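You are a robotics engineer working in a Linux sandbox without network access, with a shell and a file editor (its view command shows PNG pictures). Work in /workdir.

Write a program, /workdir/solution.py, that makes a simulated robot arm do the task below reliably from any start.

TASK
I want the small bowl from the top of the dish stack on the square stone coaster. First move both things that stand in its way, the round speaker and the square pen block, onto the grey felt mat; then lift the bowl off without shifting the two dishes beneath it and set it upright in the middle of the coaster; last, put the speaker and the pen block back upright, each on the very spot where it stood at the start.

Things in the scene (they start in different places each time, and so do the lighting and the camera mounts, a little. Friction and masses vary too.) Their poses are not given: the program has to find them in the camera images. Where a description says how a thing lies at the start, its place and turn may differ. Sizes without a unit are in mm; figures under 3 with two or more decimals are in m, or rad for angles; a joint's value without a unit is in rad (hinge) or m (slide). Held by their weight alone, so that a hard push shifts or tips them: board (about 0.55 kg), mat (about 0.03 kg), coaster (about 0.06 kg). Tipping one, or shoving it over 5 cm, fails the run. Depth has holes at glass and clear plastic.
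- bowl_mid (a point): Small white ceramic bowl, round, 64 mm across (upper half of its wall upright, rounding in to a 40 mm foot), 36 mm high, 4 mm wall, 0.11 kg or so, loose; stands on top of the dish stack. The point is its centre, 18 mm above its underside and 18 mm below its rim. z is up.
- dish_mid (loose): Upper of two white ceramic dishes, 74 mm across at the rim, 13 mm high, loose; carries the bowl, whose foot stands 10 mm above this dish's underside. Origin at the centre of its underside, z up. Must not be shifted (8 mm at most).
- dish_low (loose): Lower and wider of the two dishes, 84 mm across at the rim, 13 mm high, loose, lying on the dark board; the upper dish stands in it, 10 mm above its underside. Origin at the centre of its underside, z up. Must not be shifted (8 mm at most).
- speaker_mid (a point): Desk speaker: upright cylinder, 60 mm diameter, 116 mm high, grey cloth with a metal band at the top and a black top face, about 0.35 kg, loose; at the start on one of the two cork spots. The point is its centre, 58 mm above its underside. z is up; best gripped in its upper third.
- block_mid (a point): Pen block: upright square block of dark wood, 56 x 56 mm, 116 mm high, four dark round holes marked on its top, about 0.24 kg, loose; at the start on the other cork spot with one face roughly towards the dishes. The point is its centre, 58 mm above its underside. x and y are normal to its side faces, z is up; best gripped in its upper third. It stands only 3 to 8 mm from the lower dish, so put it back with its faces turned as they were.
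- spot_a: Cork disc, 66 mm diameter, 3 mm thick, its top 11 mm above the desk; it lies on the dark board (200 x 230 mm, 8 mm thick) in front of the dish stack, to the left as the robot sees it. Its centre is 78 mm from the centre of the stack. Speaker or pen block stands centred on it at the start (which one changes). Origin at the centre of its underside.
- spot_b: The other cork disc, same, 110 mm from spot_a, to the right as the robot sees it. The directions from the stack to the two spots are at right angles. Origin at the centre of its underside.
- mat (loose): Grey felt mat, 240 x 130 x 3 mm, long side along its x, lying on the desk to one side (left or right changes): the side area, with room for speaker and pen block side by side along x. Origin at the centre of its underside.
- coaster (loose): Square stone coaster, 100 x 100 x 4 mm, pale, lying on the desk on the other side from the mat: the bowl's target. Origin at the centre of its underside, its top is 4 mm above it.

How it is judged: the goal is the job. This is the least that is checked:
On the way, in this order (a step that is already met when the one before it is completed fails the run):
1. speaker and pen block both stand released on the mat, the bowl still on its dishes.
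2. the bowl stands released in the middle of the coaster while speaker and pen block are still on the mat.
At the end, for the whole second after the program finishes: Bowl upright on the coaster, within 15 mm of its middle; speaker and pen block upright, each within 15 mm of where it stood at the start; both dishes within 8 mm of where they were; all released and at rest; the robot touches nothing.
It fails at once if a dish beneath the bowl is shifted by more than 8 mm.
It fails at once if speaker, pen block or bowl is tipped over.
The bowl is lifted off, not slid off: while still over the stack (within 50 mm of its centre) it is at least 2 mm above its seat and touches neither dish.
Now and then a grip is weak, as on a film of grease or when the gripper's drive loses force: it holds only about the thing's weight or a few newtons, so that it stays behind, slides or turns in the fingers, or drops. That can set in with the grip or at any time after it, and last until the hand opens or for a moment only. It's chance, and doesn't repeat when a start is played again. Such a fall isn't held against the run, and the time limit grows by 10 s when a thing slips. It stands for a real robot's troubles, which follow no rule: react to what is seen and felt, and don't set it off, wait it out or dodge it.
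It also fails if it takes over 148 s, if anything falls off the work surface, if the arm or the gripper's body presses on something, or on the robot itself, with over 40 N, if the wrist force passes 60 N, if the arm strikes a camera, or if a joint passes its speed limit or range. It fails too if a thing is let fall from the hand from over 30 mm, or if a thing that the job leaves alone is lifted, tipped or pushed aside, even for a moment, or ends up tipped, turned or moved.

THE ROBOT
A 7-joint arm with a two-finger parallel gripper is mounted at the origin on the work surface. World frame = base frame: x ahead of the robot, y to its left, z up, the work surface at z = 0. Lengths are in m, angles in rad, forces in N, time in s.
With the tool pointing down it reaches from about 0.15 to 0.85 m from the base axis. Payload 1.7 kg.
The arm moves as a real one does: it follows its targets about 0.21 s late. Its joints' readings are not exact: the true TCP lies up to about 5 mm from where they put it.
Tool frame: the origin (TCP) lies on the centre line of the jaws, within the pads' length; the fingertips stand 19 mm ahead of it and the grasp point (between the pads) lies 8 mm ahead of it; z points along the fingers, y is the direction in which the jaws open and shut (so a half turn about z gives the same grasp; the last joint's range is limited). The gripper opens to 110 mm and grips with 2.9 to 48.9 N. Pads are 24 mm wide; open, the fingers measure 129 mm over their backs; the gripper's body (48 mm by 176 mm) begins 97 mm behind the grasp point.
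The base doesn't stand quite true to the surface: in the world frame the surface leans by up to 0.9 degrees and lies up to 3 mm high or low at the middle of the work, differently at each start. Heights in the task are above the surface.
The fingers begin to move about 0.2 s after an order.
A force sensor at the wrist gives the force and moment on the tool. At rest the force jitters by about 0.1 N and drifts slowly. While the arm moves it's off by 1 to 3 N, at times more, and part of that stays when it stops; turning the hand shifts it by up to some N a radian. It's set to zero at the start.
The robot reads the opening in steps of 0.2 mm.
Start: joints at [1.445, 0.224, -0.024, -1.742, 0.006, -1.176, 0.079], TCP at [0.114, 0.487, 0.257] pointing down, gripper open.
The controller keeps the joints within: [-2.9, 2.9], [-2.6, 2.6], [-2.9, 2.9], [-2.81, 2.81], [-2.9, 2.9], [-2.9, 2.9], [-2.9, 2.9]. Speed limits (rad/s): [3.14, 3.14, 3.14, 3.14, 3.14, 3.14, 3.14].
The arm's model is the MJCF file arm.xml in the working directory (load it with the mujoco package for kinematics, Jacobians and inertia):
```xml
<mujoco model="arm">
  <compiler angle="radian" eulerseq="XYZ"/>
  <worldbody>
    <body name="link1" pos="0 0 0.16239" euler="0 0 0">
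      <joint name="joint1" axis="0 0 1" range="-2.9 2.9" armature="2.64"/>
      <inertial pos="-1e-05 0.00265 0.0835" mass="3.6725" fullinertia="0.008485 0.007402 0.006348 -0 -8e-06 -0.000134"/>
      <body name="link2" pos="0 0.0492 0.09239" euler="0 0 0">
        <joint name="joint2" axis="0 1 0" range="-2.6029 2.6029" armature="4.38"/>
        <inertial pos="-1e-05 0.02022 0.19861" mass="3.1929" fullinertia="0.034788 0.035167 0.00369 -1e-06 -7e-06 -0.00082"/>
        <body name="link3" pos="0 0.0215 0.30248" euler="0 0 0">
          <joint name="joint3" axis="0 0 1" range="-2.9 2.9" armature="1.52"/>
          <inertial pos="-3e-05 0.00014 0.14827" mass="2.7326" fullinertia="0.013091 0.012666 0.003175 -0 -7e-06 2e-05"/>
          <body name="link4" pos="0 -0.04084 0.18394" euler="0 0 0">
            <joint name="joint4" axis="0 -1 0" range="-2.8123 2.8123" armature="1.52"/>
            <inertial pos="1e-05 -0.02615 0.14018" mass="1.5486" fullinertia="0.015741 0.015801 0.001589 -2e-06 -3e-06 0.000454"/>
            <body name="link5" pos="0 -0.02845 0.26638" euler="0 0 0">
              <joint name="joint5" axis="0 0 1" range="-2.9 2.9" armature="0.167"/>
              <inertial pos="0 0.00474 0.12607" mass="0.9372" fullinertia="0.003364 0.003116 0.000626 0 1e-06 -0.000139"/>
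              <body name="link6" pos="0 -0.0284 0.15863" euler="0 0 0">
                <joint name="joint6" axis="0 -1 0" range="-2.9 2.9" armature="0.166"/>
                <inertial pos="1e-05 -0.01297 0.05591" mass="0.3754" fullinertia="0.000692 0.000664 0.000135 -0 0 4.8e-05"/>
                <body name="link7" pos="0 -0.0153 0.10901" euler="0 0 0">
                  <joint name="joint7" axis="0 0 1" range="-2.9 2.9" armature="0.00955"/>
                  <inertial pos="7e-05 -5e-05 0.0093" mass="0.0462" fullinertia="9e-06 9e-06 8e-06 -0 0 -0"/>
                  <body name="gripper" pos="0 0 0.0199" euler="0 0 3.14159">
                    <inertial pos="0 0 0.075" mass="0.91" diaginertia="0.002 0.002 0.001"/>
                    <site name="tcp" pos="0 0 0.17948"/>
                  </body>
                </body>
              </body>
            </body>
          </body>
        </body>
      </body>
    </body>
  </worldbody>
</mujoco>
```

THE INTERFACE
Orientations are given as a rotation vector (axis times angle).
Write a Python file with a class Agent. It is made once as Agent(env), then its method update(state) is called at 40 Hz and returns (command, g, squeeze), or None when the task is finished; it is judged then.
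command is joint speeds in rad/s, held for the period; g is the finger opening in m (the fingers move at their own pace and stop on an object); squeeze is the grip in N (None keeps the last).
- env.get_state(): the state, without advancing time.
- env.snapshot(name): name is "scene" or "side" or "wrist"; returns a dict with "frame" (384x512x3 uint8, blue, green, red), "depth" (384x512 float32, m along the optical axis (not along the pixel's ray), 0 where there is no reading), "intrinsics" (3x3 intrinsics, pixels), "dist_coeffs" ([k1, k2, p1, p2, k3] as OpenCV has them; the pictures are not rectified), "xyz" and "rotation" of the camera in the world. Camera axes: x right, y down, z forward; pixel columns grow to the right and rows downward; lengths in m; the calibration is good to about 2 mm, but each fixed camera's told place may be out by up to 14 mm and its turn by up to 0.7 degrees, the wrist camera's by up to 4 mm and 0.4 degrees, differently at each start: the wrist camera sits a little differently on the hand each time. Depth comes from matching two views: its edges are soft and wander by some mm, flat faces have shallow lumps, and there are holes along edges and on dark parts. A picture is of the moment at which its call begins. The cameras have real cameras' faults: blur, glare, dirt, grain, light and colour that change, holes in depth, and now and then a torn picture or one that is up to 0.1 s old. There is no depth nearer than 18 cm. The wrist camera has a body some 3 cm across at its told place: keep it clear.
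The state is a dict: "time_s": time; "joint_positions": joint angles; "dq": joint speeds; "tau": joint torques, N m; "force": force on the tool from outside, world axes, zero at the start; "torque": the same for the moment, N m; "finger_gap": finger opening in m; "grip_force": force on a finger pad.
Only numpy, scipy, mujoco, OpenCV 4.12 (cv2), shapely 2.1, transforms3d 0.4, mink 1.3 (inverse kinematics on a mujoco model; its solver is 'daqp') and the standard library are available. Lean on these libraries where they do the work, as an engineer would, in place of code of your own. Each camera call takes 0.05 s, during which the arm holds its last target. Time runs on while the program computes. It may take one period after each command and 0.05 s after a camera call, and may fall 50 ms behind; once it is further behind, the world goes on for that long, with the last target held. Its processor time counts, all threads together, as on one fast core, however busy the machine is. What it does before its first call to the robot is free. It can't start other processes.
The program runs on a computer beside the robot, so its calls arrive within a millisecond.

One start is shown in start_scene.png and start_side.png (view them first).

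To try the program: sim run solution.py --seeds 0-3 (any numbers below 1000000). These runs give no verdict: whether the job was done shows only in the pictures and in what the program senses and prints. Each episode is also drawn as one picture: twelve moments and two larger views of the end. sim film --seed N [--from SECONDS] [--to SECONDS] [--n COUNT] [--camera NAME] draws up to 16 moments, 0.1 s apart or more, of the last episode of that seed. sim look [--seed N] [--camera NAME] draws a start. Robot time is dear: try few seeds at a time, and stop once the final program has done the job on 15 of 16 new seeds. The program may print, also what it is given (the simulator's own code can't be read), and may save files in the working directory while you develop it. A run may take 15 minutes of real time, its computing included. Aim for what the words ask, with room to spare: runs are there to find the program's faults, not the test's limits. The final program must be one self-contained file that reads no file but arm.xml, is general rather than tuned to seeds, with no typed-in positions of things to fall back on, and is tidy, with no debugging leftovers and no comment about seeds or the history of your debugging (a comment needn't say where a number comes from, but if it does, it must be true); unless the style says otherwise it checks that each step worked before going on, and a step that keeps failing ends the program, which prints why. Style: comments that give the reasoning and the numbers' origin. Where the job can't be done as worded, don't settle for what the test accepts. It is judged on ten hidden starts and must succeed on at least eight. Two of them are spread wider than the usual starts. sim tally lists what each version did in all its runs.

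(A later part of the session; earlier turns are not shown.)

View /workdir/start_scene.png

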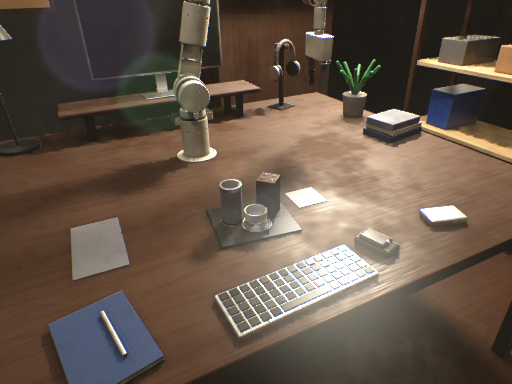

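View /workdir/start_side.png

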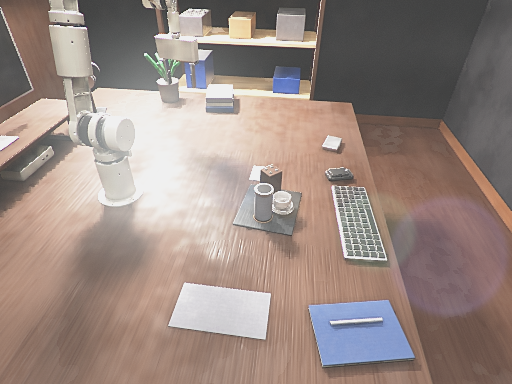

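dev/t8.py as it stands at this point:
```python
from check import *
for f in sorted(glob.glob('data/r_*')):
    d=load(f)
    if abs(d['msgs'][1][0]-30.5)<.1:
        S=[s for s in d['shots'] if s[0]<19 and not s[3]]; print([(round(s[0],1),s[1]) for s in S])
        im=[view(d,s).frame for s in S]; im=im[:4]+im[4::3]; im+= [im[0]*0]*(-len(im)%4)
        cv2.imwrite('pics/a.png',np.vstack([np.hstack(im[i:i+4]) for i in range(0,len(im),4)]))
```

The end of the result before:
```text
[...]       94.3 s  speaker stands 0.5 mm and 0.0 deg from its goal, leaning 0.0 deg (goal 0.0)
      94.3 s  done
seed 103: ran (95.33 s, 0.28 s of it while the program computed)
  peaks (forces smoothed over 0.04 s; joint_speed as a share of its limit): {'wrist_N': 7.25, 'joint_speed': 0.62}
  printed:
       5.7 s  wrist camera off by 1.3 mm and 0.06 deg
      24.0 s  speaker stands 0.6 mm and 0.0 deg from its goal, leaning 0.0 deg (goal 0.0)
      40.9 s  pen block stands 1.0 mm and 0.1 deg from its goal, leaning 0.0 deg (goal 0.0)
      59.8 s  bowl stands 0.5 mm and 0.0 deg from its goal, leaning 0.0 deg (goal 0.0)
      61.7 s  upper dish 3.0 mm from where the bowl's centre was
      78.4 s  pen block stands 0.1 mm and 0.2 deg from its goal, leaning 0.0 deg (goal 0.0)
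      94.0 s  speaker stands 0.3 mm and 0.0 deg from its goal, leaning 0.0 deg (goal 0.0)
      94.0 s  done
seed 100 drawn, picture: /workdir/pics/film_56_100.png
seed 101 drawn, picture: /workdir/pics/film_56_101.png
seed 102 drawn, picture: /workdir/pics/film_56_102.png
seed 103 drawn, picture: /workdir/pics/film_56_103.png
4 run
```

```bash
cd /workdir; sim run solution.py --seeds 104-115 | grep -v "drawn"; python - <<'E'
import cv2,glob,numpy as np
ims=[]
for s in range(100,116):
    im=cv2.imread(sorted(glob.glob(f'pics/film_*_{s}.png'))[-1])
    t=np.hstack([cv2.resize(im[675:,:600],(250,188)),cv2.resize(im[675+110:675+370,600+130:600+477],(250,188))]); cv2.putText(t,str(s),(3,182),0,.6,(0,255,255),2); ims.append(t)
cv2.imwrite('pics/a.png',np.vstack([np.hstack(ims[i:i+4]) for i in range(0,16,4)]))
E
```

View /workdir/pics/a.png

```text
seed 104: ran (96.82 s, 0.45 s of it while the program computed)
  peaks (forces smoothed over 0.04 s; joint_speed as a share of its limit): {'wrist_N': 7.81, 'joint_speed': 0.61}
  printed:
       6.2 s  wrist camera off by 3.1 mm and 0.20 deg
      24.3 s  speaker stands 0.5 mm and 0.0 deg from its goal, leaning 0.0 deg (goal 0.0)
      41.0 s  pen block stands 0.2 mm and 0.1 deg from its goal, leaning 0.0 deg (goal 0.0)
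      62.0 s  bowl stands 0.7 mm and 0.0 deg from its goal, leaning 0.0 deg (goal 0.0)
      64.1 s  upper dish 3.5 mm from where the bowl's centre was
      80.6 s  pen block stands 1.1 mm and 0.2 deg from its goal, leaning 0.0 deg (goal 0.0)
      95.5 s  speaker stands 1.2 mm and 0.0 deg from its goal, leaning 4.5 deg (goal 4.7)
      95.5 s  done
seed 105: ran (100.72 s, 0.44 s of it while the program computed)
  peaks (forces smoothed over 0.04 s; joint_speed as a share of its limit): {'wrist_N': 5.89, 'joint_speed': 0.62}
  printed:
       6.1 s  wrist camera off by 2.1 mm and 0.13 deg
      25.0 s  speaker stands 0.8 mm and 0.0 deg from its goal, leaning 0.0 deg (goal 0.0)
      43.6 s  pen block stands 0.9 mm and 0.1 deg from its goal, leaning 0.0 deg (goal 0.0)
      63.4 s  bowl stands 1.1 mm and 0.0 deg from its goal, leaning 0.0 deg (goal 0.0)
      65.3 s  upper dish 1.7 mm from where the bowl's centre was
      83.4 s  pen block stands 0.9 mm and 0.8 deg from its goal, leaning 0.0 deg (goal 0.0)
      99.4 s  speaker stands 1.0 mm and 0.0 deg from its goal, leaning 0.0 deg (goal 0.0)
      99.4 s  done
seed 106: ran (116.77 s, 0.37 s of it while the program computed)
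  peaks (forces smoothed over 0.04 s; joint_speed as a share of its limit): {'wrist_N': 8.11, 'joint_speed': 0.61}
  printed:
       6.1 s  wrist camera off by 0.4 mm and 0.29 deg
      26.9 s  speaker stands 1.3 mm and 0.0 deg from its goal, leaning 0.0 deg (goal 0.0)
      46.6 s  pen block stands 0.9 mm and 0.1 deg from its goal, leaning 0.0 deg (goal 0.0)
      56.2 s  the hold on the bowl is not sound: moved 0 px, load -0.0 N, grip 4 N
      60.3 s  bowl stands 342.7 mm and 0.0 deg from its goal, leaning 0.0 deg (goal 0.0)
      75.7 s  bowl stands 1.3 mm and 0.0 deg from its goal, leaning 0.0 deg (goal 0.0)
      77.7 s  upper dish 3.9 mm from where the bowl's centre was
      97.1 s  pen block stands 1.1 mm and 0.1 deg from its goal, leaning 0.0 deg (goal 0.0)
     115.5 s  speaker stands 1.1 mm and 0.0 deg from its goal, leaning 4.9 deg (goal 5.0)
     115.5 s  done
seed 107: ran (101.49 s, 0.34 s of it while the program computed)
  peaks (forces smoothed over 0.04 s; joint_speed as a share of its limit): {'wrist_N': 6.34, 'joint_speed': 0.62}
  printed:
       6.1 s  wrist camera off by 0.3 mm and 0.37 deg
      25.8 s  pen block stands 0.4 mm and 0.2 deg from its goal, leaning 0.0 deg (goal 0.0)
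      43.7 s  speaker stands 0.4 mm and 0.0 deg from its goal, leaning 0.0 deg (goal 0.0)
      63.7 s  bowl stands 0.6 mm and 0.0 deg from its goal, leaning 0.0 deg (goal 0.0)
      65.6 s  upper dish 2.9 mm from where the bowl's centre was
      83.3 s  speaker stands 0.8 mm and 0.0 deg from its goal, leaning 3.8 deg (goal 3.5)
     100.2 s  pen block stands 0.8 mm and 0.1 deg from its goal, leaning 0.0 deg (goal 0.0)
     100.2 s  done
seed 108: ran (95.45 s, 0.3 s of it while the program computed)
  peaks (forces smoothed over 0.04 s; joint_speed as a share of its limit): {'wrist_N': 6.43, 'joint_speed': 0.62}
  printed:
       6.1 s  wrist camera off by 2.5 mm and 0.13 deg
      23.0 s  pen block stands 0.6 mm and 0.2 deg from its goal, leaning 0.0 deg (goal 0.0)
      39.8 s  speaker stands 1.1 mm and 0.0 deg from its goal, leaning 0.0 deg (goal 0.0)
      60.8 s  bowl stands 0.3 mm and 0.0 deg from its goal, leaning 0.0 deg (goal 0.0)
      62.9 s  upper dish 2.0 mm from where the bowl's centre was
      79.6 s  speaker stands 0.3 mm and 0.0 deg from its goal, leaning 0.0 deg (goal 0.0)
      94.2 s  pen block stands 0.3 mm and 0.0 deg from its goal, leaning 0.0 deg (goal 0.0)
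      94.2 s  done
seed 109: ran (102.51 s, 0.21 s of it while the program computed)
  peaks (forces smoothed over 0.04 s; joint_speed as a share of its limit): {'wrist_N': 6.99, 'joint_speed': 0.62}
  printed:
       5.9 s  wrist camera off by 2.5 mm and 0.29 deg
      25.0 s  pen block stands 0.7 mm and 0.8 deg from its goal, leaning 0.0 deg (goal 0.0)
      43.8 s  speaker stands 0.7 mm and 0.0 deg from its goal, leaning 0.0 deg (goal 0.0)
      63.2 s  bowl stands 0.7 mm and 0.0 deg from its goal, leaning 0.0 deg (goal 0.0)
      65.0 s  upper dish 2.1 mm from where the bowl's centre was
      83.7 s  speaker stands 0.5 mm and 0.0 deg from its goal, leaning 0.0 deg (goal 0.0)
     101.2 s  pen block stands 0.5 mm and 0.9 deg from its goal, leaning 0.0 deg (goal 0.0)
     101.2 s  done
seed 110: ran (97.92 s, 0.19 s of it while the program computed)
  peaks (forces smoothed over 0.04 s; joint_speed as a share of its limit): {'wrist_N': 4.79, 'joint_speed': 0.61}
  printed:
       5.8 s  wrist camera off by 2.3 mm and 0.23 deg
      23.9 s  pen block stands 0.4 mm and 0.2 deg from its goal, leaning 0.0 deg (goal 0.0)
      41.1 s  speaker stands 0.5 mm and 0.0 deg from its goal, leaning 0.0 deg (goal 0.0)
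      62.2 s  bowl stands 0.6 mm and 0.0 deg from its goal, leaning 0.0 deg (goal 0.0)
      64.4 s  upper dish 2.7 mm from where the bowl's centre was
      81.2 s  speaker stands 0.4 mm and 0.0 deg from its goal, leaning 3.7 deg (goal 3.8)
      96.6 s  pen block stands 0.5 mm and 0.2 deg from its goal, leaning 0.0 deg (goal 0.0)
      96.6 s  done
seed 111: ran (98.97 s, 0.2 s of it while the program computed)
  peaks (forces smoothed over 0.04 s; joint_speed as a share of its limit): {'wrist_N': 6.1, 'joint_speed': 0.61}
  printed:
       6.0 s  wrist camera off by 1.1 mm and 0.25 deg
      23.1 s  speaker stands 0.6 mm and 0.0 deg from its goal, leaning 0.0 deg (goal 0.0)
      39.8 s  pen block stands 0.6 mm and 0.1 deg from its goal, leaning 0.0 deg (goal 0.0)
      64.5 s  bowl stands 0.1 mm and 0.0 deg from its goal, leaning 0.0 deg (goal 0.0)
      66.4 s  upper dish 2.0 mm from where the bowl's centre was
      82.8 s  pen block stands 0.5 mm and 0.4 deg from its goal, leaning 0.0 deg (goal 0.0)
      97.7 s  speaker stands 0.7 mm and 0.0 deg from its goal, leaning 0.0 deg (goal 0.0)
      97.7 s  done
seed 112: ran (99.06 s, 0.21 s of it while the program computed)
  peaks (forces smoothed over 0.04 s; joint_speed as a share of its limit): {'wrist_N': 6.62, 'joint_speed': 0.61}
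  printed:
       5.8 s  wrist camera off by 1.2 mm and 0.13 deg
      23.6 s  pen block stands 0.8 mm and 0.6 deg from its goal, leaning 0.0 deg (goal 0.0)
      41.4 s  speaker stands 1.2 mm and 0.0 deg from its goal, leaning 0.0 deg (goal 0.0)
      62.1 s  bowl stands 1.2 mm and 0.0 deg from its goal, leaning 0.0 deg (goal 0.0)
      64.2 s  upper dish 3.7 mm from where the bowl's centre was
      81.8 s  speaker stands 0.3 mm and 0.0 deg from its goal, leaning 0.0 deg (goal 0.0)
      97.8 s  pen block stands 0.4 mm and 0.8 deg from its goal, leaning 0.0 deg (goal 0.0)
      97.8 s  done
seed 113: ran (93.97 s, 0.3 s of it while the program computed)
  peaks (forces smoothed over 0.04 s; joint_speed as a share of its limit): {'wrist_N': 6.53, 'joint_speed': 0.62}
  printed:
       6.1 s  wrist camera off by 3.8 mm and 0.34 deg
      22.6 s  pen block stands 0.4 mm and 0.1 deg from its goal, leaning 0.0 deg (goal 0.0)
      38.4 s  speaker stands 0.7 mm and 0.0 deg from its goal, leaning 0.0 deg (goal 0.0)
      60.1 s  bowl stands 1.1 mm and 0.0 deg from its goal, leaning 0.0 deg (goal 0.0)
      62.4 s  upper dish 1.4 mm from where the bowl's centre was
      77.9 s  speaker stands 0.3 mm and 0.0 deg from its goal, leaning 5.0 deg (goal 5.0)
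      92.7 s  pen block stands 0.3 mm and 0.5 deg from its goal, leaning 0.0 deg (goal 0.0)
      92.7 s  done
seed 114: ran (93.25 s, 0.28 s of it while the program computed)
  peaks (forces smoothed over 0.04 s; joint_speed as a share of its limit): {'wrist_N': 6.81, 'joint_speed': 0.62}
  printed:
       6.0 s  wrist camera off by 1.7 mm and 0.23 deg
      22.8 s  pen block stands 0.5 mm and 0.1 deg from its goal, leaning 0.0 deg (goal 0.0)
      38.5 s  speaker stands 0.4 mm and 0.0 deg from its goal, leaning 0.0 deg (goal 0.0)
      59.6 s  bowl stands 1.1 mm and 0.0 deg from its goal, leaning 0.0 deg (goal 0.0)
      61.7 s  upper dish 1.3 mm from where the bowl's centre was
      77.0 s  speaker stands 0.4 mm and 0.0 deg from its goal, leaning 0.0 deg (goal 0.0)
      92.0 s  pen block stands 0.9 mm and 0.3 deg from its goal, leaning 0.0 deg (goal 0.0)
      92.0 s  done
seed 115: ran (101.25 s, 0.23 s of it while the program computed)
  peaks (forces smoothed over 0.04 s; joint_speed as a share of its limit): {'wrist_N': 4.81, 'joint_speed': 0.61}
  printed:
       6.1 s  wrist camera off by 1.7 mm and 0.41 deg
      25.2 s  pen block stands 0.8 mm and 0.3 deg from its goal, leaning 0.0 deg (goal 0.0)
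      43.9 s  speaker stands 0.8 mm and 0.0 deg from its goal, leaning 0.0 deg (goal 0.0)
      63.4 s  bowl stands 0.7 mm and 0.0 deg from its goal, leaning 0.0 deg (goal 0.0)
      65.3 s  upper dish 1.4 mm from where the bowl's centre was
      83.8 s  speaker stands 0.7 mm and 0.0 deg from its goal, leaning 0.0 deg (goal 0.0)
     100.0 s  pen block stands 0.8 mm and 0.1 deg from its goal, leaning 0.0 deg (goal 0.0)
     100.0 s  done
12 run
```

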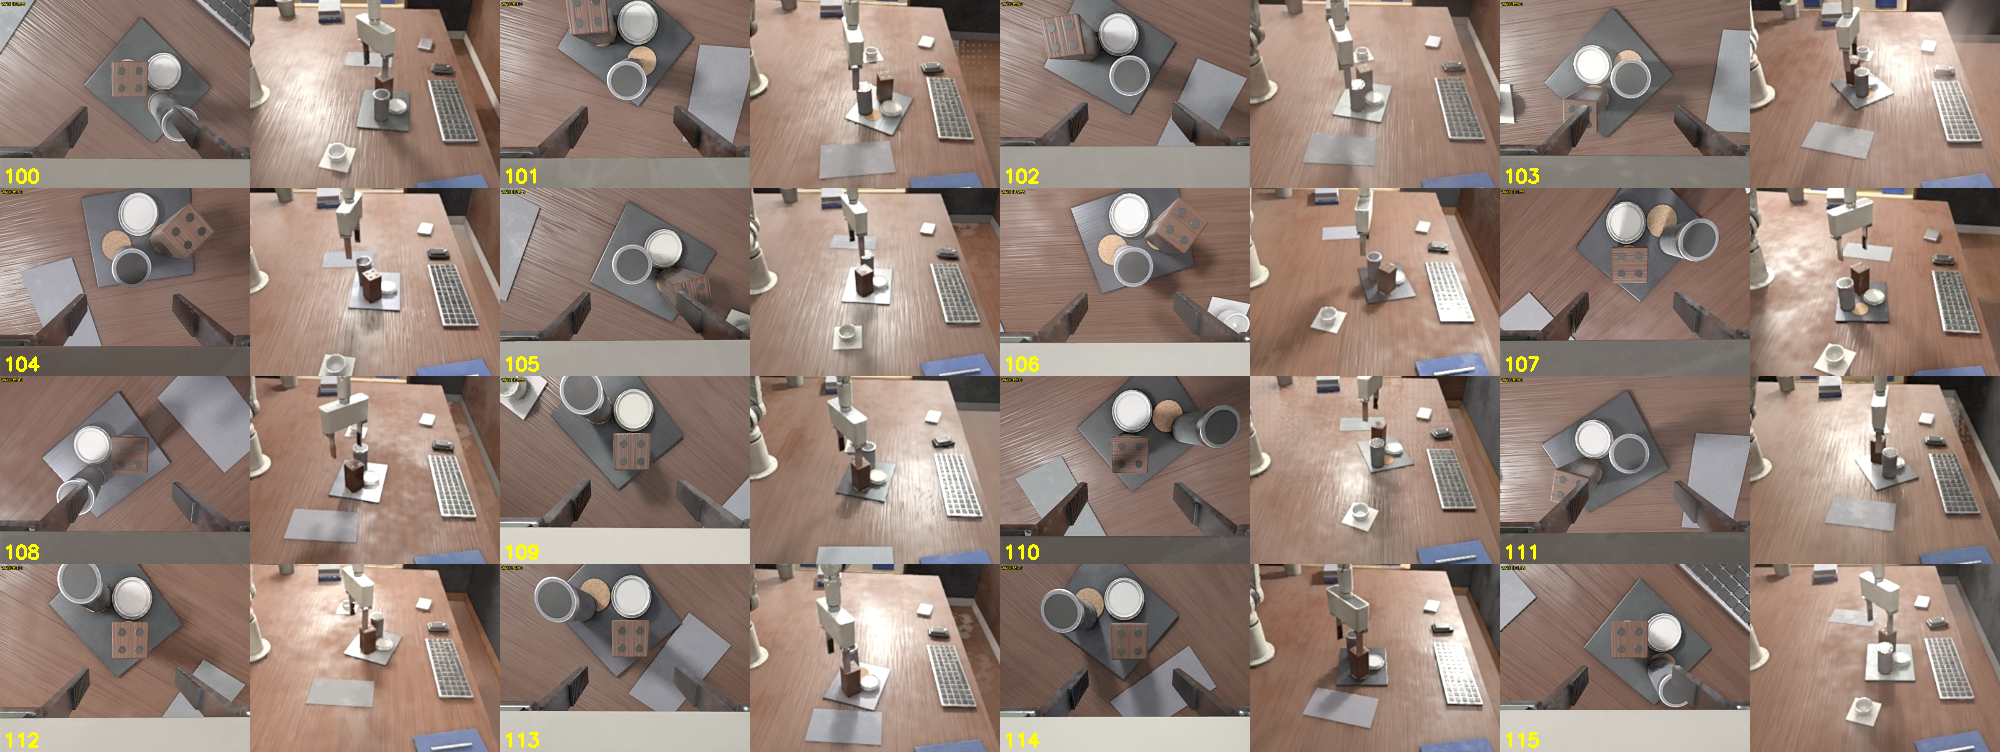

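```bash
cd /workdir; cp pics/film_*_111.png pics/b.png; sim tally | tail -25; grep -nE "seed|DEV|pickle|open\(" solution.py
```

View /workdir/pics/b.png

```text
version 1, dev/probe0.py: 26 runs, on seeds 0-25; peak wrist force 0 N, highest fall 0 mm, largest shift of a thing to be left alone 0 mm
version 2, dev/probe1.py: 4 runs, on seeds 0-3; peak wrist force 1 N, highest fall 0 mm, largest shift of a thing to be left alone 0 mm
version 3, dev/dev_run.py: 1 runs, on seeds 0; peak wrist force 6 N, highest fall 0 mm, largest shift of a thing to be left alone 1 mm
version 4, dev/dev_run.py: 4 runs, on seeds 1-4; peak wrist force 6 N, highest fall 0 mm, largest shift of a thing to be left alone 1 mm
version 5, dev/dev_run.py: 8 runs, on seeds 5-12; peak wrist force 7 N, highest fall 0 mm, largest shift of a thing to be left alone 1 mm
version 6, dev/inj_run.py: 4 runs, on seeds 13-16; peak wrist force 7 N, highest fall 11 mm, largest shift of a thing to be left alone 1 mm
version 7, dev/inj_run.py: 3 runs, on seeds 17-19; peak wrist force 7 N, highest fall 12 mm, largest shift of a thing to be left alone 333 mm
version 8, dev/inj_run.py: 1 runs, on seeds 17; peak wrist force 3 N, highest fall 0 mm, largest shift of a thing to be left alone 9 mm
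version 9, dev/inj_run.py: 1 runs, on seeds 18; peak wrist force 7 N, highest fall 0 mm, largest shift of a thing to be left alone 0 mm
version 10, solution.py as it stands: 16 runs, on seeds 100-115; peak wrist force 8 N, highest fall 0 mm, largest shift of a thing to be left alone 1 mm
351:            half = kmeans2(group[:, :2], 2, minit="++", seed=0)[1]
```

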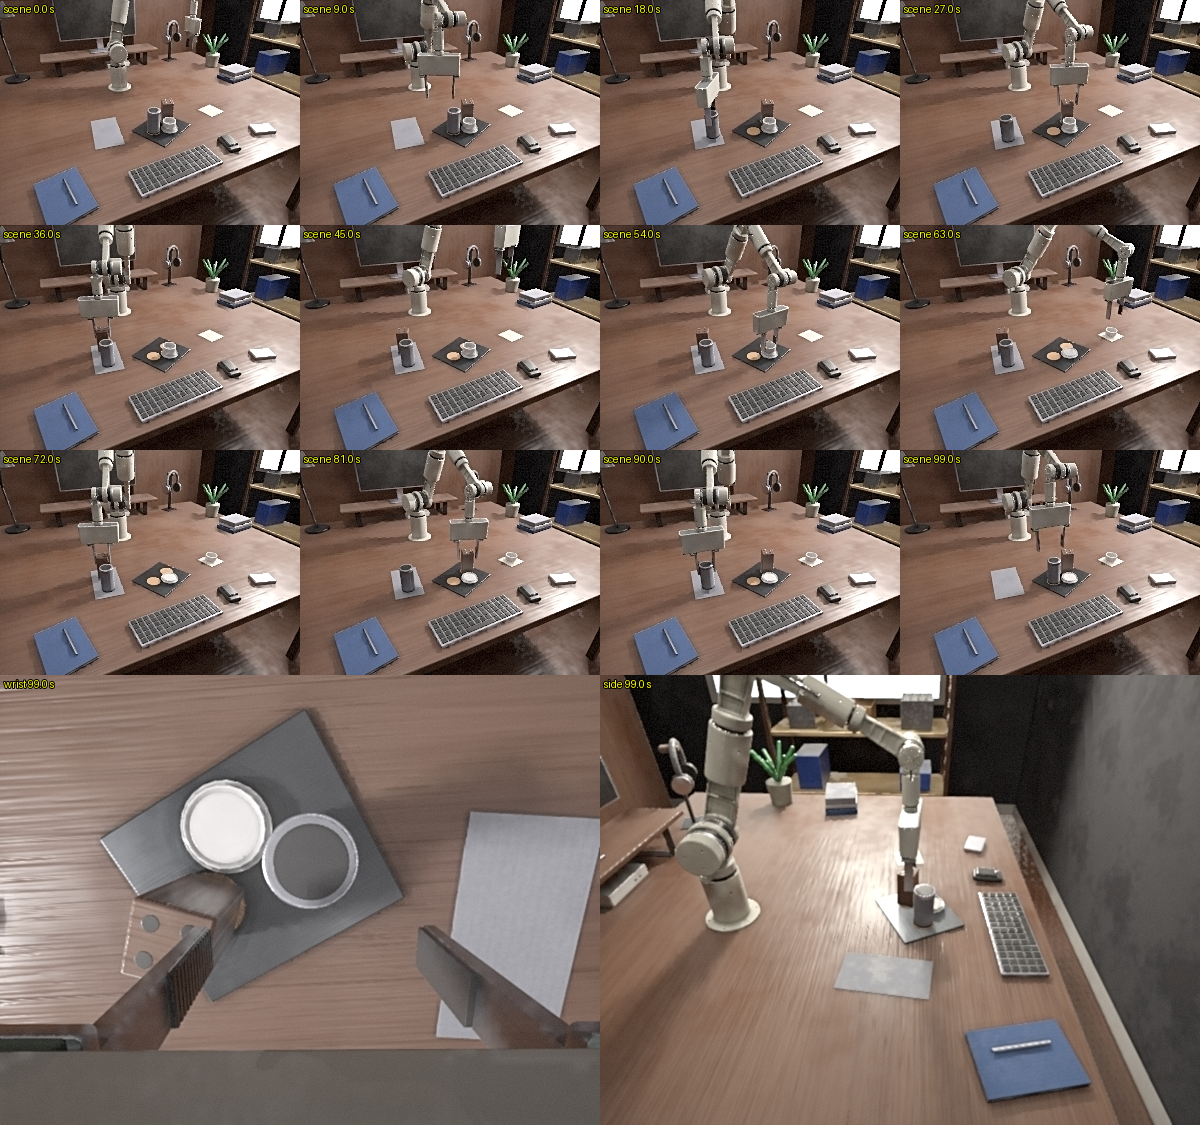

